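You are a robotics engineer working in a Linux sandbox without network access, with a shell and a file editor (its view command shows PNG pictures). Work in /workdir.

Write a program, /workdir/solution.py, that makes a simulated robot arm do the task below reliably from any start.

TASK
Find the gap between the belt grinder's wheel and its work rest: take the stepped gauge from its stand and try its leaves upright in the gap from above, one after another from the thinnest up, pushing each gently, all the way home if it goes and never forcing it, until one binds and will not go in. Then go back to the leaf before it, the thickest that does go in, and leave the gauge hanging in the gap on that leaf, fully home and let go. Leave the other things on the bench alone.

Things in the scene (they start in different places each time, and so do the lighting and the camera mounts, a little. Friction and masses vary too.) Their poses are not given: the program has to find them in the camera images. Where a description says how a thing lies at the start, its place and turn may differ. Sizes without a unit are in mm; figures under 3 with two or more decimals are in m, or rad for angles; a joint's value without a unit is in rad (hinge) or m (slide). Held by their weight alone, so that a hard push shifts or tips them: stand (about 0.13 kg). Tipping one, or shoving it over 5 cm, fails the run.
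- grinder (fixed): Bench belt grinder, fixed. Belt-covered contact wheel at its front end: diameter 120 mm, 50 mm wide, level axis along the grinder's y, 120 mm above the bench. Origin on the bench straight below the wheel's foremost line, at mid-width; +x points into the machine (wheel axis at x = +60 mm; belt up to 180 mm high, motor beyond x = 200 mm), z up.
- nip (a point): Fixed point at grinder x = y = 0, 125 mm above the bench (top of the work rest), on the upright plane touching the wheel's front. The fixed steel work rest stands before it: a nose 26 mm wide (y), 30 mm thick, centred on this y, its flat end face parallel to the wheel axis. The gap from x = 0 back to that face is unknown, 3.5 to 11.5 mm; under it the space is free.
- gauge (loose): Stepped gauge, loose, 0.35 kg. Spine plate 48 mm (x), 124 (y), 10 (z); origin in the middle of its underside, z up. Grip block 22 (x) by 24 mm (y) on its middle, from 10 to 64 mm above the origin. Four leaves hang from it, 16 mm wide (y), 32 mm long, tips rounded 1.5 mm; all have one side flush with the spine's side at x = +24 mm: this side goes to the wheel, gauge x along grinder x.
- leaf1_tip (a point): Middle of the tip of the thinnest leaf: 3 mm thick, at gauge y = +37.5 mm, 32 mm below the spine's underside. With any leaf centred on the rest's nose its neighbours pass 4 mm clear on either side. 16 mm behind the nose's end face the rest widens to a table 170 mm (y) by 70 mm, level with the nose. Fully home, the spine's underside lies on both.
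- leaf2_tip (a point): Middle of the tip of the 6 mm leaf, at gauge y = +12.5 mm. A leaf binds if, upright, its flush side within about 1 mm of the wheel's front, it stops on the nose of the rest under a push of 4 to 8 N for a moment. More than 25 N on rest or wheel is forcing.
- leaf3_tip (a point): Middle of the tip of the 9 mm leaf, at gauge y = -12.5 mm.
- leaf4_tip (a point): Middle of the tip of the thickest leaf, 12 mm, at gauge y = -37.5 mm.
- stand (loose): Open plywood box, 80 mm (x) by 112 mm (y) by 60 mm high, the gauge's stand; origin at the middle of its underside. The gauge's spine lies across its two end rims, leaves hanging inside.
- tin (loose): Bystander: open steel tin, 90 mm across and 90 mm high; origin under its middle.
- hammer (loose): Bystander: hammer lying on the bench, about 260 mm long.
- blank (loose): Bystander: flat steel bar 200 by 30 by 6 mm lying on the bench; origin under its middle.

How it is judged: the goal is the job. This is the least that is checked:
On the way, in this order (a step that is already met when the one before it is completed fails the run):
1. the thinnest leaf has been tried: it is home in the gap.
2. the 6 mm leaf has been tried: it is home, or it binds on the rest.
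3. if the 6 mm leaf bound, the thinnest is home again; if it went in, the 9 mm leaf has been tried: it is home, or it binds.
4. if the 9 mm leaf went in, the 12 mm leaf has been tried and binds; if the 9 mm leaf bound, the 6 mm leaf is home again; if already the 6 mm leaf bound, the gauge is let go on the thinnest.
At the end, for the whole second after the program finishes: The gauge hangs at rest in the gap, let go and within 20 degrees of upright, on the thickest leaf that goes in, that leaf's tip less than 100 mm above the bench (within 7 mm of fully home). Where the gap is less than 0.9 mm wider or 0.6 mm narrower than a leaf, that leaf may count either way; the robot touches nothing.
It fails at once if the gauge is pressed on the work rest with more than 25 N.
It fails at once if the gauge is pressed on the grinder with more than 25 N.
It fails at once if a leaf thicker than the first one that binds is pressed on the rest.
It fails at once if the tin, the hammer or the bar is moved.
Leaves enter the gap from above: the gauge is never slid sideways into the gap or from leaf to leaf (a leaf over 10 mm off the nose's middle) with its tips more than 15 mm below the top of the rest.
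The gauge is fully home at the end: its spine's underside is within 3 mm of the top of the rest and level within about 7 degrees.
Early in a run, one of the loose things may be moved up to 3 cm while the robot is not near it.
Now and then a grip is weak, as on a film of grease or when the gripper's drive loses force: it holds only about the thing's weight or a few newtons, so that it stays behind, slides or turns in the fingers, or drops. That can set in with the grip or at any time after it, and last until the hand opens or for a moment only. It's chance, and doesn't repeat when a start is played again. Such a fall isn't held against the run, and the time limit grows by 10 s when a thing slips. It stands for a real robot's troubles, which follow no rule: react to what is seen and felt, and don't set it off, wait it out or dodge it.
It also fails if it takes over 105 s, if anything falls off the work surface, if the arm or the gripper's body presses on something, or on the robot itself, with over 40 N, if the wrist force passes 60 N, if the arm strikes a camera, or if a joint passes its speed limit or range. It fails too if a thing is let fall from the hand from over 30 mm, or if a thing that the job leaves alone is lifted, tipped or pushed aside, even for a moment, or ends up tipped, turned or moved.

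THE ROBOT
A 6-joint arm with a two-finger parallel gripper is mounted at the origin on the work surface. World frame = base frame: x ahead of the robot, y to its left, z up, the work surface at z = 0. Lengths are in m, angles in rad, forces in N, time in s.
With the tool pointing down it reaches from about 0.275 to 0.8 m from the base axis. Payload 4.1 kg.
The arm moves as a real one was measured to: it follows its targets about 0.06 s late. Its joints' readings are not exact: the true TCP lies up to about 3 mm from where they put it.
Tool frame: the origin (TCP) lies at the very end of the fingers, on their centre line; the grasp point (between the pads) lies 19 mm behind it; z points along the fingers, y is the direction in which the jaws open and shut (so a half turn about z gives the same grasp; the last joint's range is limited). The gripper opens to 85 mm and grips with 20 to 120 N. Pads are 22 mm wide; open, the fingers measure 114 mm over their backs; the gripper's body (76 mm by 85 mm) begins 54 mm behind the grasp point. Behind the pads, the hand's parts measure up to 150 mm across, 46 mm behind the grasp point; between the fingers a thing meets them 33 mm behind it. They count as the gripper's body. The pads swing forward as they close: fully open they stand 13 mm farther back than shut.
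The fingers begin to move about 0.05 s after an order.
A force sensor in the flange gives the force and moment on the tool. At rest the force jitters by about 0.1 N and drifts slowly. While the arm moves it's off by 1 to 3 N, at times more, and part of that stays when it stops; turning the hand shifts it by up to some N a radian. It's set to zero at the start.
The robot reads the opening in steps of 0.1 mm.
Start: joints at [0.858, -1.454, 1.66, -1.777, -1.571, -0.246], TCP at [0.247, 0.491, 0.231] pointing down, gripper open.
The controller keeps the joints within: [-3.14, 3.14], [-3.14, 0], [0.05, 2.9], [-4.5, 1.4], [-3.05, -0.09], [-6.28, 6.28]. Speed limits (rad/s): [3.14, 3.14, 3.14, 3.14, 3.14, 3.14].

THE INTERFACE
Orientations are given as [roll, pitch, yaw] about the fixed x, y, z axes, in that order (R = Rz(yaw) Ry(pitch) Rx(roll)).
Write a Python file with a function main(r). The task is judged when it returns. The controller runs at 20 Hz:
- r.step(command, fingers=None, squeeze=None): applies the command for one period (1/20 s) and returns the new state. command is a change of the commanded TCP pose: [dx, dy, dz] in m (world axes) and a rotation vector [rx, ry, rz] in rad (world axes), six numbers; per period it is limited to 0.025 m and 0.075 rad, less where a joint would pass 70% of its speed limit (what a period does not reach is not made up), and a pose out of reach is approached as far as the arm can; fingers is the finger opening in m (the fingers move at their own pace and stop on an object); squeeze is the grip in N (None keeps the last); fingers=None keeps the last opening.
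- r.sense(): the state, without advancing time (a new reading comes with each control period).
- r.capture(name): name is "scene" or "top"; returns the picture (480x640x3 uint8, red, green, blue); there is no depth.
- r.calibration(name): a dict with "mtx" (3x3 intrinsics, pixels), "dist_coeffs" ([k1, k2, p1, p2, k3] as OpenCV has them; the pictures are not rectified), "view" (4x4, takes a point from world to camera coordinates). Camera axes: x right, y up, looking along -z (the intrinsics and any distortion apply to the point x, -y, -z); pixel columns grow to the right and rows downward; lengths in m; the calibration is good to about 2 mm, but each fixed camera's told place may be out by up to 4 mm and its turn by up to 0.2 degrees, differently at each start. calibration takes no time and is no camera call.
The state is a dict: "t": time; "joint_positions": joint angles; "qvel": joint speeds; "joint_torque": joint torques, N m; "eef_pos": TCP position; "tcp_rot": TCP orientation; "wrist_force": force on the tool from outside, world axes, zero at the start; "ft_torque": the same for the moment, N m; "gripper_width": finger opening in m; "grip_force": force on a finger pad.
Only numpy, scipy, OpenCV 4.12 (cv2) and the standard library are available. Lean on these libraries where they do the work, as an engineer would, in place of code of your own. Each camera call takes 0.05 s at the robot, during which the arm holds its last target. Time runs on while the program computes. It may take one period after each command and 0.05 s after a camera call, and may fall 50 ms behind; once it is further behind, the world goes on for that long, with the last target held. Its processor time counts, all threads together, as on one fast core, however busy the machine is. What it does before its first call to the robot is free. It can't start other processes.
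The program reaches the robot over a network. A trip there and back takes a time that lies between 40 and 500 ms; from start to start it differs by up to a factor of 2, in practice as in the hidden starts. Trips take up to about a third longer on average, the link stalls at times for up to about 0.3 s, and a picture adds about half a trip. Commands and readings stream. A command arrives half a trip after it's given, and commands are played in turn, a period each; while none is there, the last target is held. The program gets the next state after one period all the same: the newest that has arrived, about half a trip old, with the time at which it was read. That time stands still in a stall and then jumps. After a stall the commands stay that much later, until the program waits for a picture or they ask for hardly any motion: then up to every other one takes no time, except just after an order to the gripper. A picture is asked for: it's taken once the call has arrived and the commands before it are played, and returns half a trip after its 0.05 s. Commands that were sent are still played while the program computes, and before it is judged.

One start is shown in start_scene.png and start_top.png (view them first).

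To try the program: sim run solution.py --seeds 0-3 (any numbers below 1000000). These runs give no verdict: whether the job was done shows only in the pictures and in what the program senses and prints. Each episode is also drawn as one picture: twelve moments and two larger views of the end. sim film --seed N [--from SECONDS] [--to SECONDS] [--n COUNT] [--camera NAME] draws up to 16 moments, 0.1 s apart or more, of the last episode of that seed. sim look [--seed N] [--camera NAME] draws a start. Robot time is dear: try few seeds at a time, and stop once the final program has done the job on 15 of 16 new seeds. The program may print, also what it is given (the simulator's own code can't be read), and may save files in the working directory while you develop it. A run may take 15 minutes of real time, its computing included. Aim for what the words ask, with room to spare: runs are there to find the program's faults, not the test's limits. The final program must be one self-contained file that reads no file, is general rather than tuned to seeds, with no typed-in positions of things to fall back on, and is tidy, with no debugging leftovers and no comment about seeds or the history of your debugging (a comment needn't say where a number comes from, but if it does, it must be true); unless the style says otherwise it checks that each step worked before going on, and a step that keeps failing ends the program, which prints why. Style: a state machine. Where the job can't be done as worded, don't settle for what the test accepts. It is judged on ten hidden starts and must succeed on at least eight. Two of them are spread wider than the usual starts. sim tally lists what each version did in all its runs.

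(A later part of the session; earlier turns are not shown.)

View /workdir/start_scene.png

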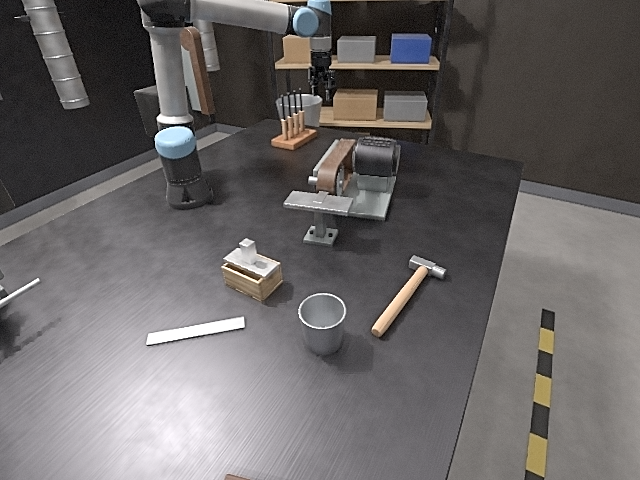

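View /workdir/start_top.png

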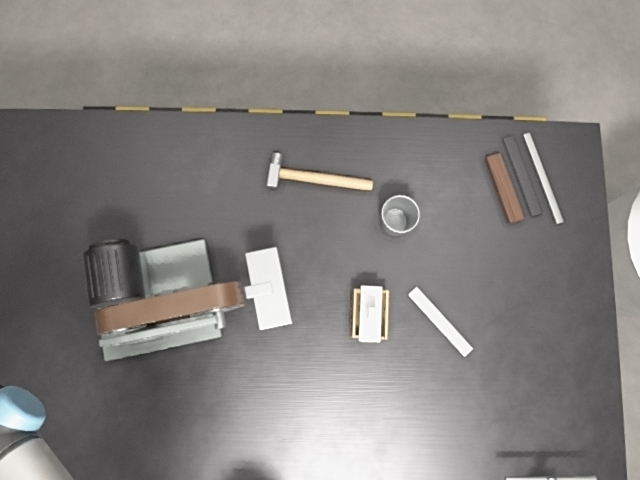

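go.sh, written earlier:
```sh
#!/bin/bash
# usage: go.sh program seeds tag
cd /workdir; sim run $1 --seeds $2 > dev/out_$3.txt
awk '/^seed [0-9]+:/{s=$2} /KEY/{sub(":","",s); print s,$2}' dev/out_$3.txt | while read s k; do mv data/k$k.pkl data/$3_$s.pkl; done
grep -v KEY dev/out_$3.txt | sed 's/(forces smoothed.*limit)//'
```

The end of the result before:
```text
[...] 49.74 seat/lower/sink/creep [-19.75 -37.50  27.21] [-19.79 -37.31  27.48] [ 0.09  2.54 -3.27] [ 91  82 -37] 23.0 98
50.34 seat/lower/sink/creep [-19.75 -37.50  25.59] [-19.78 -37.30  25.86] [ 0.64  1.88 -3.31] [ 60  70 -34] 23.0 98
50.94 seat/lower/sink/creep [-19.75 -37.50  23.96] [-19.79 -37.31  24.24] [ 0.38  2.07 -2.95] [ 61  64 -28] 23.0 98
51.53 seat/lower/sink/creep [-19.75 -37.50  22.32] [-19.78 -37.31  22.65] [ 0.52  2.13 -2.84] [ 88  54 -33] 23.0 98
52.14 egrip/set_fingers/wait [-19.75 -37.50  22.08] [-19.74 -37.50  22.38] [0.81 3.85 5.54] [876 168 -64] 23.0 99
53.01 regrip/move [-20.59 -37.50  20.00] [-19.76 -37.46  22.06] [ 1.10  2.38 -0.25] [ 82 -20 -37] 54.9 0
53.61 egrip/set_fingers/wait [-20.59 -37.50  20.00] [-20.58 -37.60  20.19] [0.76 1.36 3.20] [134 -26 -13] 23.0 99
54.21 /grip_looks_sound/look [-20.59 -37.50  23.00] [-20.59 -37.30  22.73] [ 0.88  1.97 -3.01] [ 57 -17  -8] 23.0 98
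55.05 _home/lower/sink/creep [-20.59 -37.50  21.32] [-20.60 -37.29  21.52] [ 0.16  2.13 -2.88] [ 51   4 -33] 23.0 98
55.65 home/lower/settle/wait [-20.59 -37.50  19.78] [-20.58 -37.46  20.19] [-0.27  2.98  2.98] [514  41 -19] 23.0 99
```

```bash
cd /workdir; python3 dev/show.py f1_6 57.6 58.3 1; cat > dev/w.py <<'E'
import pickle,glob,sys,itertools
for f in sorted(glob.glob(f'data/{sys.argv[1]}_*.pkl')):
    log,im,J=pickle.load(open(f,'rb')); out=[]; last=None
    for t,p,s in log:
        if t.startswith(('survey','feel_rest','release')) or not .02<s['gripper_width']<.026: continue
        k=(round(s['gripper_width']*1e3,1),s['grip_force'])
        if last is None or k[0]!=last[0] or abs(k[1]-last[1])>2.5: out.append('%.2f %s %.1f %.0f'%(s['t'],t.split('/')[0],*k)); last=k
    print(f,'drop %.2f wheel %.2f'%(J.get('drop',0)*1e3,J.get('wheel',0)*1e3),(J['top_error'][:2]*1e3).round(1),out[:14])
E
python3 dev/w.py '[ab]'
```

```text
57.60 carry/move [-257.86  -68.67   92.00] [-332.20  -78.32   91.62] [-1.71  1.96 -1.33] [ 84  90 -47] 23.0 98
57.65 carry/move [-235.73  -65.78   92.00] [-312.64  -75.79   91.66] [-1.83  1.99 -2.97] [ 84  87 -26] 23.0 98
57.70 carry/move [-213.46  -62.87   92.00] [-292.05  -73.13   91.69] [ 0.04  3.70 -1.79] [ 82  58 -25] 23.0 98
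57.75 carry/move [-191.33  -59.99   92.00] [-270.69  -70.36   91.72] [-1.30  3.43 -2.40] [ 91  41 -73] 23.0 98
57.80 carry/move [-169.59  -57.15   92.00] [-248.77  -67.51   91.72] [ 1.61  4.07 -4.20] [ 83  25 -50] 23.0 98
57.84 carry/move [-148.50  -54.40   92.00] [-230.31  -65.10   91.73] [-0.15  1.63 -5.33] [ 73   3 -49] 23.0 98
57.90 carry/move [-128.29  -51.76   92.00] [-204.39  -61.72   91.76] [ 1.42  2.54 -3.61] [118 -36 -36] 23.7 31
57.95 carry/move [-109.22  -49.27   92.00] [-182.41  -58.85   91.79] [ 0.88  2.02 -4.28] [ 81 -40 -40] 23.7 27
57.99 carry/move [-91.50 -46.96  92.00] [-164.47  -56.50   91.78] [-1.91  1.89 -4.39] [ 18 -30 -54] 22.8 102
58.05 carry/move [-75.33 -44.85  92.00] [-140.20  -53.35   91.86] [ 0.39  2.43 -2.80] [ 97 -99 -29] 22.8 102
58.09 carry/move [-60.92 -42.97  92.00] [-123.66  -51.13   91.80] [ 2.29  1.82 -2.37] [ 75 -93 -37] 22.8 102
58.15 carry/move [-48.43 -41.34  92.00] [-101.94  -48.25   91.79] [ 0.15  2.37 -2.69] [  80 -152  -11] 22.8 102
58.20 carry/move [-38.00 -39.98  92.00] [-84.84 -46.00  91.79] [ 0.31  3.84 -2.02] [  97 -168  -40] 22.8 102
58.24 carry/move [-29.76 -38.90  92.00] [-71.86 -44.28  91.79] [ 0.87  1.92 -1.99] [  69 -143  -22] 22.8 102
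58.29 carry/move [-23.81 -38.13  92.00] [-57.90 -42.43  91.79] [ 1.13  1.55 -3.84] [ 105 -133  -53] 22.8 102
data/a_0.pkl drop 0.00 wheel 4.54 [-4.3 -4. ] ['18.52 find_gauge 23.4 53', '18.57 find_gauge 23.0 99']
data/a_1.pkl drop 0.00 wheel 9.15 [ 2.5 -8.2] ['16.57 find_gauge 24.2 4', '16.62 find_gauge 22.8 99']
data/a_2.pkl drop 0.00 wheel 6.55 [-5.9 -2.9] ['16.47 find_gauge 22.8 98']
data/b_3.pkl drop 0.32 wheel 9.64 [ 1.9 -0.4] ['13.26 grasp 22.0 0', '17.11 grasp 25.6 3', '17.16 grasp 23.0 98', '17.56 lift 22.8 98']
data/b_4.pkl drop 0.55 wheel 7.25 [-1.9  0.8] ['12.88 grasp 24.5 0', '17.03 grasp 23.4 52', '17.08 grasp 22.8 99']
data/b_5.pkl drop 0.56 wheel 10.04 [0.2 2.7] ['14.76 grasp 24.5 0', '17.86 grasp 23.4 53', '17.91 grasp 23.0 99']
data/b_6.pkl drop 0.50 wheel 2.38 [-1.8 -0.5] ['12.75 grasp 23.3 0', '17.25 grasp 23.4 53', '17.30 grasp 23.0 99']
data/b_7.pkl drop 0.47 wheel 9.21 [-0.7 -0.7] ['12.82 grasp 24.5 0', '15.87 grasp 25.6 2', '15.92 grasp 22.8 98', '71.28 push_home 22.8 101']
data/b_8.pkl drop 0.56 wheel 4.06 [ 1.6 -0.3] ['12.85 grasp 25.8 0', '15.26 grasp 23.0 99', '15.61 lift 22.8 98', '30.44 push_home 23.0 98', '31.14 withdraw 22.8 98', '36.88 enter 23.0 98', '38.48 withdraw 22.8 98', '47.02 push_home 23.0 99']
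```

```bash
cd /workdir; cat > dev/ed.py <<'E'
s=open('/workdir/solution.py').read()
def rep(a,b):
    global s
    assert s.count(a)==1,a
    s=s.replace(a,b)
def between(a,b,new):
    global s
    i=s.index(a); j=s.index(b,i); s=s[:i]+new+s[j:]
def save(): open('/workdir/solution.py','w').write(s)
E
PYTHONPATH=dev python3 - <<'E'
from ed import *
rep("        self.sag = np.zeros(3)\n","        self.sag = np.zeros(3)\n        self.grip_changes = 0           # times the grip force has failed or come back\n")
rep('''        self.state = self.robot.step(np.r_[target[:3, 3] - self.target[:3, 3], turn], **gripper)
        self.target = target
''','''        self.read(self.robot.step(np.r_[target[:3, 3] - self.target[:3, 3], turn], **gripper))
        self.target = target
''')
rep('''        self.state = self.robot.sense()
        if asked''','''        self.read(self.robot.sense())
        if asked''')
rep('''    def look(self, camera):''','''    @property
    def squeezing(self):
        return self.state["grip_force"] > 0.7 * SQUEEZE

    def read(self, state):
        was_squeezing = self.squeezing
        self.state = state
        self.grip_changes += self.squeezing != was_squeezing

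    def look(self, camera):''')
rep('''            if stopped and abs(width - before) < 0.2 * MM:
                break
''','''            if stopped and abs(width - before) < 0.2 * MM:
                break
        self.grip_changes = 0
''')
rep('''        return self.holding() and self.arm.state["grip_force"] > SQUEEZE / 3
''','''        """Holding the block with a force that has not faltered since the fingers shut."""
        return self.holding() and self.arm.squeezing and not self.arm.grip_changes
''')
rep("        self.bound = self.bind_confirmed\n",'''        if self.gripping() and not self.bind_confirmed:
            self.bound = False          # a slip that was not felt may have looked like a bind
''')
rep("        self.wheel = x - setback\n","        self.wheel = x - setback\n        self.bind_confirmed = self.bound\n")
rep("- 1.5 * MM, GAP_RANGE[1] + MM","- 2.5 * MM, GAP_RANGE[1] + 1.5 * MM")
rep('''        while self.tip_height() > floor and self.holding():
            speed, lead = FREE if self.leaf_place()[1] > free_above else SLOW
''','''        grip_changes = arm.grip_changes
        deadline = arm.state["t"] + 25
        while self.tip_height() > floor and self.holding() and arm.state["t"] < deadline:
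            free = self.leaf_place()[1] > free_above and arm.grip_changes == grip_changes
            speed, lead = FREE if free else SLOW
''')
between("                return self.confirm_bind if","        self.drag = max",'''                if self.leaf == 0:
                    return self.failed(f"{self.leaf_name} misses the gap", self.seat)
                return self.confirm_bind
''')
rep("        self.bound = True\n","        self.fits, self.bound, self.bind_confirmed = self.leaf - 1, True, False\n")
rep('''        if not stopped or abs(short) > self.doubt or not self.gripping():
            return self.failed("the gauge did not stop at home", self.regrip)
''','''        if not stopped or abs(short) > HOME_TOLERANCE or not self.gripping():
            return self.failed("the gauge has slipped or did not stop at home", self.regrip)
        if self.wheel is not None:      # it was felt with the tip that much lower than thought
            self.wheel += wheel_setback(HOVER_HEIGHT) - wheel_setback(HOVER_HEIGHT - short)
''')
rep("WHEEL_CLEARANCE = 0","HOME_TOLERANCE = 2.5 * MM\nWHEEL_CLEARANCE = 0")
# approach / grasp
rep("        self.gauge = gauge\n        return self.grasp\n\n    def grasp(self):",'        self.gauge = gauge\n        return self.approach\n\n    def approach(self):\n        """Go above the gauge and see that it is still where it was."""')
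rep('''self.look_again)
        arm.move(self.gauge @ GRIP)
        arm.wait(0.1)
        arm.set_fingers(0.0)
        if not self.gripping():
            return self.failed("the fingers have no firm hold of the grip block", self.look_again)
''','''self.look_again)
        return self.grasp

    def grasp(self):
        arm = self.arm
        arm.move(self.gauge @ GRIP)
        arm.wait(0.1)
        arm.set_fingers(0.0)
        if not self.holding():
            return self.failed("the fingers missed the grip block", self.look_again)
        if not self.gripping():
            arm.set_fingers(OPENING)
            return self.failed("the grip is weak", self.grasp)
''')
rep("        self.stand_score = None\n        return self.grasp\n","        return self.grasp\n")
between("        if not self.holding():\n            return self.regrip","    def regrip",'''        self.grip_looks_sound()
        self.doubt = 6 * MM
        if self.holding() and self.leaf_place()[1] > ENTERED_HEIGHT:
            self.lean_on_wheel()
        if not self.lower(ENTERED_HEIGHT):
            self.lower(HOME_HEIGHT - self.doubt / 2, free_above=HOME_HEIGHT + self.doubt)
        if self.holding() and self.tip_height() > HOME_HEIGHT / 2:
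            self.grip_looks_sound()
            if self.tip_height() > HOME_HEIGHT / 2:
                return self.failed("the gauge does not go down into the gap", self.put_back)
        return self.regrip

    def lean_on_wheel(self):
        """Place the leaf so that the wheel's curve will guide it into the gap."""
        arm = self.arm
        x, height = self.leaf_place()
        x, hover = x - 2 * MM, HOVER_HEIGHT + self.doubt / 2
        arm.move(self.leaf_pose(x, max(height, hover)), acceleration=0.2)
        self.leaf = max(self.fits, 0)
        arm.move(self.leaf_pose(x, hover), acceleration=0.2)
        x, firm = self.touch_wheel(GAP_RANGE[1] + wheel_setback(hover) + 2 * MM - x)
        if firm and self.holding():
            arm.move(self.leaf_pose(x - wheel_setback(HOVER_HEIGHT), hover))
        self.grip_looks_sound()

''')
rep('''is known to go in."""
        arm = self.arm
''','''is known to go in."""
''')
save()
E
cat > dev/mk.sh <<'E'
(cat solution.py dev/logtail.py dev/inject.py; echo "FAULT=$3"; echo -e "$4") > dev/$1.py; dev/go.sh dev/$1.py $2 $1
E
sed -i '/st=dict(st,grip_force/d' dev/inject.py
bash dev/mk.sh g1 9-10 "('carry',1,12,3,0.03)" "MAX_FAILURES=2"; bash dev/mk.sh g2 11-12 "('lift',1,24,3,0.03)" "MAX_FAILURES=2"
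cat > dev/last.py <<'E'
import sys,pickle,cv2,numpy as np
R=[]
for f in sys.argv[1:]:
    log,im,J=pickle.load(open(f'data/{f}.pkl','rb')); L=[i for i in im if i[0].startswith('look_again')][:2] or im[-1:]*2
    R.append(np.vstack([cv2.resize(i[2][130:390,170:450,::-1],None,fx=1.7,fy=1.7,interpolation=cv2.INTER_CUBIC) for i in L]))
cv2.imwrite('pics/z.png',np.hstack(R))
E
python3 dev/last.py g1_9 g1_10 g2_11 g2_12
```

View /workdir/pics/z.png

```text
seed 9: ran (38.33 s, 0.97 s of it while the program computed)
  peaks : {'wrist_N': 21.33, 'joint_speed': 0.43}
  printed:
    INJECT 17.1917
      18.8 s  carry: the gauge has slipped; going to seat
      20.2 s  regrip: the gauge is not seen at home; going to look_again
      27.6 s  grasp: the fingers missed the grip block; going to look_again
      36.9 s  gave up in grasp: the fingers missed the grip block
seed 10: ran (37.13 s, 1.04 s of it while the program computed)
  peaks : {'wrist_N': 22.34, 'joint_speed': 0.45}
  printed:
    INJECT 18.5417
      19.5 s  carry: the gauge has slipped; going to seat
      20.8 s  regrip: the gauge is not seen at home; going to look_again
      27.6 s  grasp: the fingers missed the grip block; going to look_again
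      35.7 s  gave up in grasp: the fingers missed the grip block
seed 9 drawn, picture: /workdir/pics/film_31_9.png
seed 10 drawn, picture: /workdir/pics/film_31_10.png
2 run
seed 11: ran (32.9 s, 0.9 s of it while the program computed)
  peaks : {'wrist_N': 21.81, 'joint_speed': 0.43}
  printed:
    INJECT 22.1083
      22.7 s  lift: the gauge has slipped; going to put_back
      31.4 s  gave up in lift: the gauge has slipped
seed 12: ran (83.0 s, 0.93 s of it while the program computed)
  peaks : {'wrist_N': 21.91, 'joint_speed': 0.5}
  printed:
    INJECT 19.0417
      19.6 s  lift: the gauge has slipped; going to put_back
      46.2 s  the 3 mm leaf is home
      58.5 s  the 6 mm leaf is home
      69.6 s  the 9 mm leaf binds under 4.6 N
      79.8 s  the 6 mm leaf is home
      81.5 s  done: the gauge hangs on the 6 mm leaf
seed 11 drawn, picture: /workdir/pics/film_33_11.png
seed 12 drawn, picture: /workdir/pics/film_33_12.png
2 run
```

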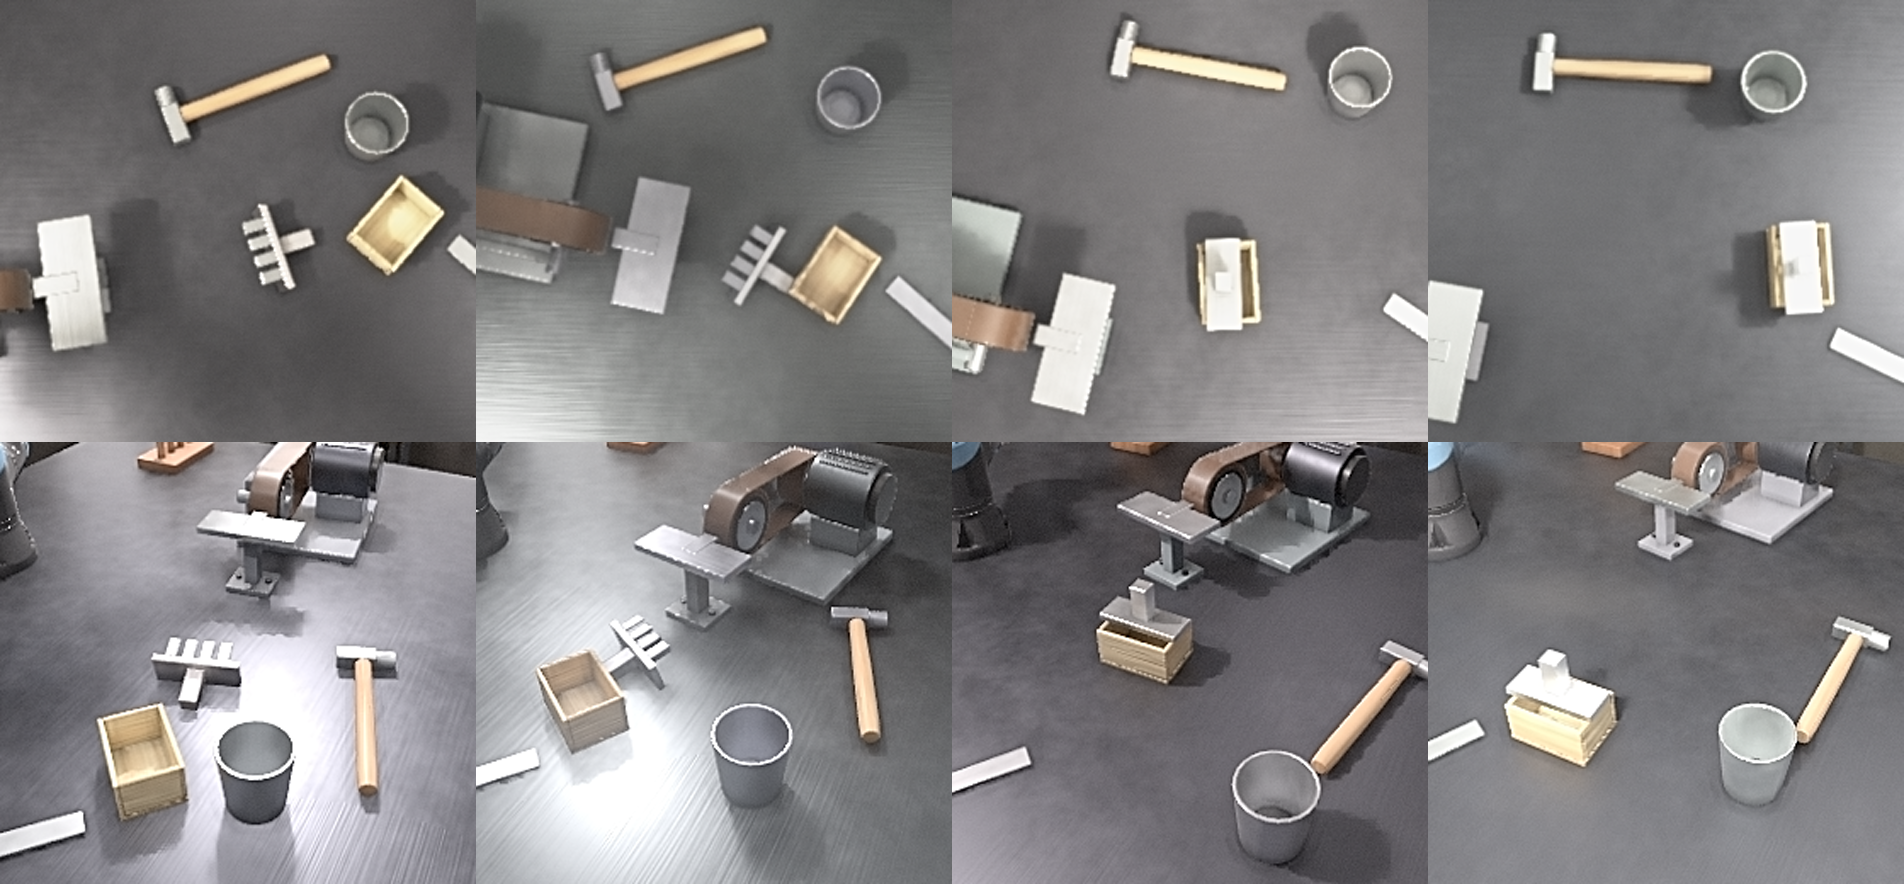

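```bash
cd /workdir; python3 dev/w.py 'g?'; python3 dev/show.py g2_11 29 32 2; python3 dev/show.py g2_11 2 20 14; python3 dev/show.py g2_12 66.5 70 3
cat > dev/pics.py <<'E'
import sys,pickle; sys.path[:0]=['dev','.']
from tv import tile,sheet
from solution import *
t=[]
for f in sys.argv[1:]:
  log,im,J=pickle.load(open(f'data/{f}.pkl','rb'))
  for c,n,I,cal,T,tt in im[2:]:
    if n!='scene' or c.startswith('look_again'): continue
    v=View(I,cal); G=pose(J['scene_error'])@T@np.linalg.inv(GRIP); d=seen_drop(v,G)
    k=tile(v,G,[SPINE,BLOCK],50,FINGERS); cv2.putText(k,'%.1f %s %s'%(tt,c.split('/')[0],d and round(d*1e3)),(3,14),0,.5,(0,255,255)); t.append(k)
sheet(t,'z.png')
E
python3 dev/pics.py g2_11
```

View /workdir/pics/z.png

```text
data/g1_10.pkl drop 0.00 wheel 0.00 [1.  0.2] ['12.38 approach 22.0 0', '15.30 grasp 22.8 98', '18.95 carry 22.8 0', '20.14 regrip 20.8 0', '27.31 grasp 25.4 0', '27.96 look_again 22.0 0', '35.38 grasp 20.5 0']
data/g1_9.pkl drop 0.00 wheel 0.00 [5.8 3.9] ['10.89 approach 25.8 0', '13.62 grasp 23.4 53', '13.67 grasp 22.8 99', '17.44 carry 25.3 0', '17.64 carry 20.4 0', '19.51 regrip 24.5 0', '27.29 grasp 23.0 0', '27.99 look_again 24.5 0', '36.55 grasp 23.0 0']
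data/g2_11.pkl drop 44.00 wheel 0.00 [-3.9 -0.5] ['16.33 approach 25.8 0', '20.38 grasp 23.4 52', '20.43 grasp 22.8 98', '23.15 look_again 25.8 0', '30.16 grasp 23.4 52', '30.21 grasp 22.8 98', '30.41 lift 23.4 53', '30.46 lift 23.7 29', '30.51 lift 23.7 26', '30.86 lift 23.7 20', '30.91 lift 23.7 17', '30.96 lift 23.7 14', '31.01 lift 23.4 23', '31.06 lift 23.1 25']
data/g2_12.pkl drop 0.37 wheel 8.28 [1.7 2.9] ['17.43 grasp 22.8 98', '28.39 grasp 23.0 98', '28.79 lift 22.8 98']
29.01 grasp/move [-222.87 -121.21   39.85] [-222.89 -121.21   44.97] [ 0.37 -0.67  0.40] [  2   6 -14] 54.9 0
29.11 grasp/move [-222.87 -121.21   25.56] [-222.90 -121.23   44.98] [ 0.24 -1.17  0.37] [ 11   0 -19] 54.9 0
29.21 grasp/move [-222.87 -121.21    5.42] [-222.91 -121.33   44.19] [ 0.49 -0.90  2.21] [ 17  -5 -13] 54.9 0
29.31 grasp/move [-222.87 -121.21  -15.96] [-222.95 -121.48   37.28] [ 0.80 -1.34  1.53] [17  3 -7] 54.9 0
29.41 grasp/move [-222.87 -121.21  -33.68] [-222.94 -121.50   21.83] [ 0.35 -1.36  0.59] [ 25 -11 -17] 54.9 0
29.51 grasp/move [-222.87 -121.21  -43.69] [-222.90 -121.37    1.13] [-0.37 -1.02  1.33] [ 10  -3 -20] 54.9 0
29.61 grasp/wait [-222.87 -121.21  -45.00] [-222.88 -121.21  -19.84] [-0.65 -1.53 -1.10] [-7 -2 -1] 54.9 0
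29.71 grasp/set_fingers [-222.87 -121.21  -45.00] [-222.85 -121.02  -36.27] [ 0.75 -1.49 -0.88] [-21 -14 -18] 54.9 0
29.81 grasp/set_fingers/wait [-222.87 -121.21  -45.00] [-222.83 -120.91  -44.35] [ 0.77 -1.63  0.15] [  1 -24 -14] 54.9 0
29.91 grasp/set_fingers/wait [-222.87 -121.21  -45.00] [-222.86 -121.08  -45.26] [ 0.42 -1.10  0.54] [  1   1 -24] 54.9 0
30.01 grasp/set_fingers/wait [-222.87 -121.21  -45.00] [-222.89 -121.22  -45.04] [ 0.26 -0.97  0.67] [ 12   3 -20] 45.4 0
30.11 grasp/set_fingers/wait [-222.87 -121.21  -45.00] [-222.88 -121.21  -45.03] [ 0.21 -0.78  0.60] [  9  -4 -19] 30.5 0
30.21 grasp/set_fingers/wait [-222.87 -121.21  -45.00] [-222.94 -121.36  -44.81] [ 0.46 -1.08  3.62] [208  39 -14] 22.8 98
30.31 grasp/set_fingers/wait [-222.87 -121.21  -45.00] [-222.93 -121.38  -44.79] [ 0.69 -1.01  3.63] [229   0 -23] 22.8 98
30.41 lift/shift/move [-222.87 -121.21  -44.27] [-222.93 -121.32  -44.84] [ 0.78 -0.89  0.05] [ 45 -55 -20] 23.4 53
30.51 lift/shift/move [-222.87 -121.21  -38.71] [-222.90 -121.27  -44.95] [ 0.34 -1.45  1.09] [ 38 -30  -8] 23.7 26
30.61 lift/shift/move [-222.87 -121.21  -28.87] [-222.90 -121.27  -44.94] [ 0.67 -1.62  1.04] [ 15 -10 -38] 23.7 26
30.71 lift/shift/move [-222.87 -121.21  -16.99] [-222.81 -120.97  -43.56] [ 0.32 -1.93 -2.69] [-24 -12 -15] 23.7 25
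30.81 lift/shift/move [-222.87 -121.21   -5.80] [-222.82 -120.93  -37.20] [ 0.08 -0.53 -2.56] [ 53   0 -33] 23.7 24
30.91 lift/shift/move [-222.87 -121.21    2.14] [-222.85 -120.98  -26.78] [-0.44 -1.83 -1.07] [243  55   0] 23.7 17
31.01 lift/shift/move [-222.87 -121.21    5.00] [-222.88 -121.09  -14.83] [-1.19 -0.90 -1.03] [163  42 -12] 23.4 23
2.00 feel_rest/go/move [133.27 187.79 108.09] [217.00 218.32 107.32] [0.13 0.49 0.14] [ 27 -32  11] 0.0 0
2.70 feel_rest/go/move [-46.86 121.89 109.79] [  9.82 142.49 109.33] [0.77 1.45 0.82] [-32  69  23] 0.0 0
3.40 feel_rest/go/move [-69.15 113.74  37.87] [-69.20 113.40 101.31] [2.10 2.46 1.13] [-2 -6  2] 0.0 0
4.10 edge/touch/tare/settle [-69.15 113.74  -8.00] [-69.16 113.77  -8.07] [1.28 2.33 0.65] [ 0  5 31] 0.0 0
4.80 /find_edge/touch/creep [-69.15 111.27  -8.00] [-69.16 112.42  -8.00] [1.74 2.05 0.70] [-14  20  32] 0.0 0
5.50 /find_edge/touch/creep [-69.15 108.69  -8.00] [-69.16 109.79  -8.01] [1.47 2.77 0.12] [23  7 23] 0.0 0
6.20 /find_edge/touch/creep [-69.15 106.07  -8.00] [-69.17 107.13  -8.01] [1.42 2.89 0.66] [ 2  8 29] 0.0 0
6.90 /find_edge/touch/creep [-69.15 103.43  -8.00] [-69.16 104.45  -8.00] [1.58 2.70 0.10] [-8  9 21] 0.0 0
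7.60 /find_edge/touch/creep [-69.15 100.75  -8.00] [-69.17 101.80  -8.03] [1.07 2.68 0.36] [-18  -5   7] 0.0 0
8.30 /find_edge/touch/creep [-69.15  98.10  -8.00] [-69.17  99.13  -8.01] [0.98 2.41 0.44] [ 0 -4 23] 0.0 0
9.00 /find_edge/touch/creep [-69.15  95.45  -8.00] [-69.17  96.49  -8.00] [1.29 2.58 0.15] [ 9 -1 18] 0.0 0
9.70 feel_rest/go/move [-108.00   99.85   -8.00] [-72.24  98.82  -8.00] [ 2.44  2.21 -0.11] [  -8 -162   28] 0.0 0
10.40 touch/tare/settle/wait [-113.15   66.00   -8.00] [-113.20   69.62   -7.97] [1.44 1.13 0.32] [-161  -10   18] 0.0 0
11.10 /find_edge/touch/creep [-111.30   66.00   -8.00] [-112.33   65.98   -8.00] [1.30 2.64 0.27] [-1  6 23] 0.0 0
11.80 /find_edge/touch/creep [-108.63   66.00   -8.00] [-109.65   66.00   -8.03] [1.35 2.16 0.35] [-11   1  26] 0.0 0
12.50 /find_edge/touch/creep [-105.93   66.00   -8.00] [-107.02   66.01   -8.03] [1.23 2.41 0.24] [-12   1  29] 0.0 0
13.20 /find_edge/touch/creep [-103.29   66.00   -8.00] [-104.40   66.00   -8.03] [1.79 2.55 0.03] [-15   8  23] 0.0 0
13.90 /find_edge/touch/creep [-100.66   66.00   -8.00] [-101.76   66.00   -8.01] [ 1.45  2.44 -0.30] [ 5 19 29] 0.0 0
14.60 /find_edge/touch/creep [-98.01  66.00  -8.00] [-99.12  65.99  -8.02] [1.24 2.36 0.44] [-10   0  19] 0.0 0
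15.30 feel_rest/shift/move [-100.52   66.00    2.31] [-97.63  65.97  -8.02] [-2.37  2.48  0.51] [   5 1057   23] -0.0 2
16.23 approach/move [-104.37   60.22   42.09] [-100.61   65.88   41.99] [ 1.70  2.45 -0.40] [26  0 33] 10.9 0
16.93 approach/move [-139.07    8.16   42.91] [-121.67   34.23   42.50] [1.86 1.97 0.55] [ 20 -14  25] 54.9 0
17.63 approach/move [-189.62  -67.71   44.09] [-169.56  -37.61   43.62] [-0.85 -0.18  0.54] [10 -4 26] 54.9 0
18.33 approach/move [-224.32 -119.77   44.91] [-214.19 -104.55   44.64] [ 0.04 -0.62  0.51] [ -7   0 -18] 54.9 0
19.48 grasp/move [-228.17 -125.55   -5.42] [-228.23 -125.77   41.49] [ 0.03 -0.95  1.31] [ 12  -6 -22] 54.9 0
66.55 enter/sink/creep [-13.79  12.50  49.28] [-13.76  12.50  49.68] [-0.60  1.31  2.09] [191 -74 -46] 22.8 98
66.70 enter/sink/creep [-13.79  12.50  49.13] [-13.75  12.49  49.51] [-0.72  1.34  2.42] [217 -40 -61] 22.8 99
66.85 enter/sink/creep [-13.79  12.50  49.01] [-13.75  12.46  49.40] [-0.65  1.58  3.03] [254  -5 -73] 22.8 99
67.00 enter/sink/creep [-13.79  12.50  48.91] [-13.74  12.45  49.28] [-1.16  1.91  3.65] [276   4 -60] 22.8 99
67.14 enter/sink/creep [-13.79  12.50  48.82] [-13.76  12.43  49.20] [-1.43  2.06  4.15] [354  56 -67] 22.8 99
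67.30 enter/sink/creep [-13.79  12.50  48.77] [-13.75  12.41  49.13] [-1.63  2.13  4.44] [325  52 -59] 22.8 99
67.45 enter/sink/creep [-13.79  12.50  48.72] [-13.74  12.40  49.07] [-1.53  2.34  4.97] [385 109 -67] 22.8 99
67.60 enter/sink/creep [-13.79  12.50  48.73] [-13.74  12.39  49.04] [-1.41  2.09  5.03] [382 134 -58] 22.8 99
67.75 enter/sink/creep [-13.79  12.50  48.73] [-13.75  12.40  49.01] [-1.41  2.46  4.80] [374 124 -50] 22.8 99
67.90 enter/sink/creep [-13.79  12.50  48.76] [-13.74  12.41  49.00] [-1.20  2.21  4.87] [356 118 -60] 22.8 99
68.05 enter/sink/creep [-13.79  12.50  48.79] [-13.74  12.42  48.99] [-1.27  2.28  4.92] [398 137 -74] 22.8 99
68.20 enter/sink/creep [-13.79  12.50  48.82] [-13.75  12.40  49.01] [-1.26  1.79  4.60] [297  85 -59] 22.8 99
68.35 enter/sink/creep [-13.79  12.50  48.85] [-13.74  12.41  49.03] [-1.29  1.67  3.96] [230  55 -63] 22.8 99
68.50 enter/sink/creep [-13.79  12.50  48.88] [-13.74  12.42  49.00] [-0.99  1.36  3.25] [153   0 -55] 22.8 99
68.64 enter/sink/creep [-13.79  12.50  48.90] [-13.74  12.41  49.03] [-0.86  1.40  2.86] [ 85 -11 -80] 22.8 99
68.80 enter/sink/creep [-13.79  12.50  48.93] [-13.75  12.41  49.03] [-0.67  1.15  2.22] [ 11 -58 -66] 22.8 99
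68.95 enter/sink/creep [-13.79  12.50  48.95] [-13.75  12.41  49.04] [-0.60  0.75  1.89] [ -48 -106  -49] 22.8 99
69.10 /grip_looks_sound/look [-13.79  12.50  48.95] [-13.75  12.41  49.04] [-0.48  0.53  1.40] [ -85 -129  -80] 22.8 99
69.63 raw/rise_to/shift/move [-13.79  12.50  49.71] [-13.75  12.41  49.07] [-0.42  0.41  0.97] [-127 -143  -85] 22.8 99
69.78 raw/rise_to/shift/move [-13.79  12.50  57.50] [-13.76  12.42  49.05] [-0.39  0.50  1.27] [-133 -132  -68] 22.8 99
69.92 /grip_looks_sound/look [-13.79  12.50  60.35] [-13.77  12.79  50.55] [ 0.80  0.93 -4.83] [  27 -507    3] 22.8 99
```

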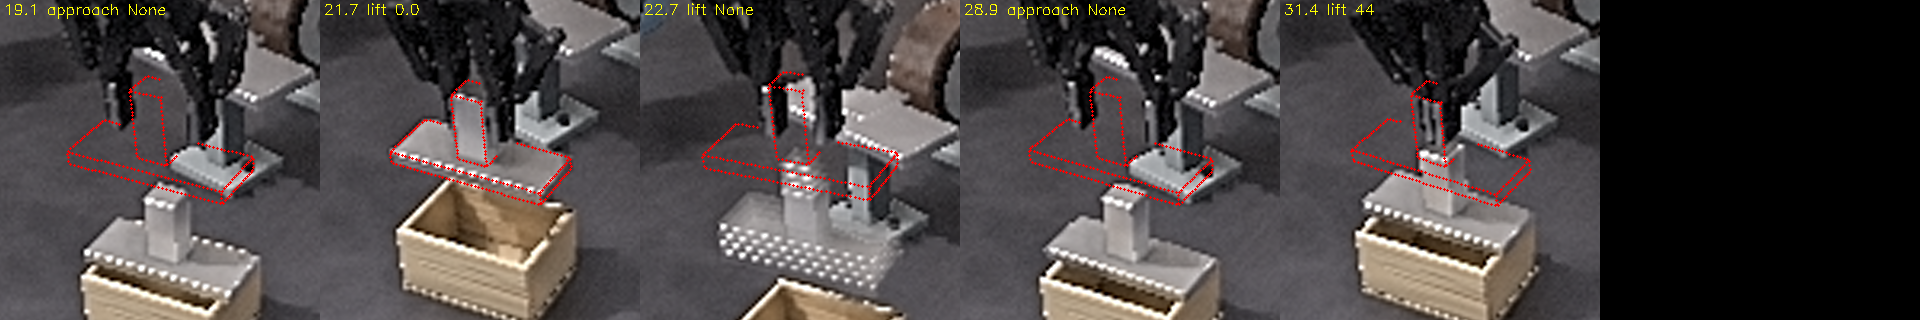

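```bash
cd /workdir; PYTHONPATH=dev python3 - <<'E'
from ed import *
between("                speed, most = SLOW[0]","            recent.append","""                speed = SLOW[0]
                if force > CONTACT_FORCE:
                    lead = np.clip(lead + (push - force) * 0.0025 * MM, 0.1 * MM, SLOW[1])
                else:
                    lead = push / ARM_STIFFNESS
""")
rep("RUB_FORCE = 0.5\n","RUB_FORCE = 0.5\nARM_STIFFNESS = 14 / MM         # roughly, against an upward force\n")
rep("-0.01 * MM, speed","-0.025 * MM, speed")
rep("    return best_fit(view, candidates, [SPINE, BLOCK], rims)\n","""    steel = grid((-14, 0, 14), np.linspace(-45, 45, 7), [10]) * MM
    candidates = [T for T in candidates if view.warm_share(apply(T, steel)) < 0.5]
    return best_fit(view, candidates, [SPINE, BLOCK], rims)
""")
between("    scores = [max(outline.al","def comb_contrast","""    scores = np.array([max(outline.alignment(pose(side - drop * Z) @ T) for side in sides)
                       for drop in drops])
    if scores.max() < MIN_ALIGNMENT:
        return None
    in_place = scores[drops < VISIBLE_DROP].max()
    return drops[scores.argmax()] if scores.max() > 1.08 * in_place else 0.0


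""")
rep("MIN_ALIGNMENT = 0.19\n","MIN_ALIGNMENT = 0.19\nVISIBLE_DROP = 4 * MM               # the scene camera cannot tell a smaller one\n")
rep("pose(self.scene_error - self.drop * Z) @","pose(self.scene_error) @")
rep("        self.drop += slid or 0.0\n","        if slid is not None and max(slid, self.drop) > VISIBLE_DROP:\n            self.drop = slid\n")
rep("""        duration = np.pi / 2 * max(distance / speed, np.sqrt(2 * distance / acceleration),
                                   angle / 1.1, np.sqrt(2 * angle / 5))
""","""        swing = distance / np.linalg.norm(start[:2, 3] + shift[:2] / 2)    # about the base axis
        duration = np.pi / 2 * max(distance / speed, np.sqrt(2 * distance / acceleration),
                                   angle / 1.4, np.sqrt(2 * angle / 5), (angle + swing) / 1.9)
""")
rep("inset = 30 * MM","inset = 35 * MM")
rep("GAP_RANGE[1] + 1.5 * MM","GAP_RANGE[1] + 6 * MM")
rep("x = np.mean(GAP_RANGE) if self.wheel is None else self.wheel - WHEEL_CLEARANCE","""if self.wheel is None:
            x = np.clip(self.leaf_place()[0], LEAF_THICKNESS[self.leaf] - MM, GAP_RANGE[1])
        else:
            x = self.wheel - WHEEL_CLEARANCE""")
between("        x, height = self.leaf_place()\n","        self.leaf = max(self.fits, 0)\n        arm.move","""        x, hover = self.leaf_place()[0] - MM, HOVER_HEIGHT + self.doubt
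        self.rise_to(hover, acceleration=0.2)
""")
rep("self.leaf_pose(x - wheel_setback(HOVER_HEIGHT), hover))","self.leaf_pose(x - wheel_setback(hover - 2 * MM), hover))")
between("        if self.holding():\n            seated","        return self.look_again\n\n\ndef main","""        seated = self.stand @ GRIP
        if self.holding():
            if np.linalg.norm((arm.target - seated)[:2, 3]) > 10 * MM:
                self.rise_to(CARRY_HEIGHT, acceleration=0.4)
            arm.move(pose((arm.target - seated)[2, 3] * Z) @ seated, acceleration=0.6)
            arm.move(pose(LIFT_HEIGHT * Z) @ seated, acceleration=0.6)
            self.grip_looks_sound()
        if self.holding():
            if self.drop < LIFT_HEIGHT / 2:     # otherwise it may be about to leave the fingers
                arm.move(pose((self.drop + 6 * MM) * Z) @ seated, acceleration=0.4)
            arm.tare()
            self.drag = 0.0
            self.lower(STAND_HEIGHT - LEAF_LENGTH - REST_TOP - VISIBLE_DROP)
""")
rep("arm.shift(50 * MM * Z, acc","arm.shift(LIFT_HEIGHT * Z, acc")
rep("CARRY_HEIGHT = 40","LIFT_HEIGHT = 50 * MM           # off the stand, for the leaves to clear it\nCARRY_HEIGHT = 40")
rep("# heights are those of the leaves' tips above the rest","# this and the next three: of the leaves' tips above the rest")
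between("    def look_again","    def find_gauge(self)",'''    def look_again(self):
        self.stand_back()
        return self.find_gauge

''')
rep("    def touch_wheel",'''    def stand_back(self):
        """Take the open hand back towards the start, out of the cameras' way, and look."""
        arm = self.arm
        arm.set_fingers(OPENING)
        self.forget_grip()
        self.rise_to(CARRY_HEIGHT)
        aside = 0.65 * self.start[:2, 3] + 0.35 * self.rest[:2, 3]
        arm.move(pose((*aside, 0.26), yaw_of(self.rest)) @ HAND_DOWN)
        self.views = arm.look("top"), arm.look("scene")

    def touch_wheel''')
between('            return self.failed("the gauge is not seen hanging',"    # States that recover",'''            return self.failed("the scene camera does not show the gauge in place", self.inspect)
        return self.done

    def inspect(self):
        """Check from above that the gauge hangs where it was left."""
        self.stand_back()
        rest = pose(self.top_error) @ self.rest
        gauge = find_gauge_in_gap(self.views[0], rest)
        if gauge is None or abs((np.linalg.inv(rest) @ gauge)[1, 3] + LEAF_Y[self.leaf]) > 4 * MM:
            return self.failed("the gauge is not in place", self.find_gauge)
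        return self.done

    def done(self):
        self.say(f"done: the gauge hangs on {self.leaf_name}")
        return None

''')
rep("    return T if score > MIN_EDGE_SCORE else None\n\n\ndef picture_shift","    return pose(T[:3, 3], yaw_of(rest)) if score > MIN_EDGE_SCORE else None\n\n\ndef picture_shift")
save()
E
mkdir -p looks; for s in $(seq 100 159); do p=$(sim look --seed $s --camera top | awk '{print $2}'); mv $p looks/$s.png; done
cat > dev/tl.py <<'E'
import sys,pickle; sys.path[:0]=['dev','.']
from tv import tile,sheet,load
from solution import *
cal=load(6)['top_cal']; t=[]; S=[]
for i in range(100,160):
    v=View(cv2.imread(f'looks/{i}.png')[...,::-1],cal); R=find_rest(v); G=find_gauge_on_stand(v)
    if R is None or G is None: print(i,R is None,G is None); t+=[cv2.resize(cv2.imread(f'looks/{i}.png'),(160,160))]*2; continue
    S.append((Outline(v,R,[TABLE,NOSE]).score(R),Outline(v,G,[SPINE,BLOCK]).score(G),*R[:2,3],yaw_of(R),*G[:2,3],yaw_of(G),v.warm_share(apply(G,grid((-14, 0, 14), np.linspace(-45, 45, 7), [10]) * MM)),v.warm_share(apply(G,grid((-37, 37), np.linspace(-50, 50, 11), [0]) * MM))))
    t+=[tile(v,R,[TABLE,NOSE],55,S=160),tile(v,G,[SPINE,BLOCK],40,S=160)]
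sheet(t,'z.png',12); print(np.min(S,0).round(2),np.max(S,0).round(2),sep='\n')
for f in ('g1_9','g1_10','g2_11','a_0','a_1','a_2'):
    log,im,J=pickle.load(open(f'data/{f}.pkl','rb')); i=[i for i in im if i[1]=='top'][-1]; v=View(i[2],i[3]); R=pose(J['top_error']*(-1 if f[0]=='a' else 1))@J['rest']; g=find_gauge_in_gap(v,R)
    print(f,find_gauge_on_stand(v) is not None,g is not None and ((np.linalg.inv(R)@g)[:2,3]/MM,Outline(v,g,[SPINE,BLOCK]).score(g)))
E
python3 dev/tl.py
```

View /workdir/pics/z.png

```text
[ 0.64  0.54  0.4  -0.12  1.33  0.4  -0.41  0.94  0.    0.5 ]
[ 0.76  0.7   0.7   0.23  1.83  0.66 -0.12  2.25  0.    1.  ]
g1_9 True False
g1_10 True False
g2_11 True False
a_0 True (array([-18.58327498, -36.22358234]), np.float64(0.5171683839965628))
a_1 True (array([-15.54008312, -11.22807289]), np.float64(0.573268431509256))
a_2 True (array([-18.07550464, -23.37706079]), np.float64(0.49061957114420496))
```

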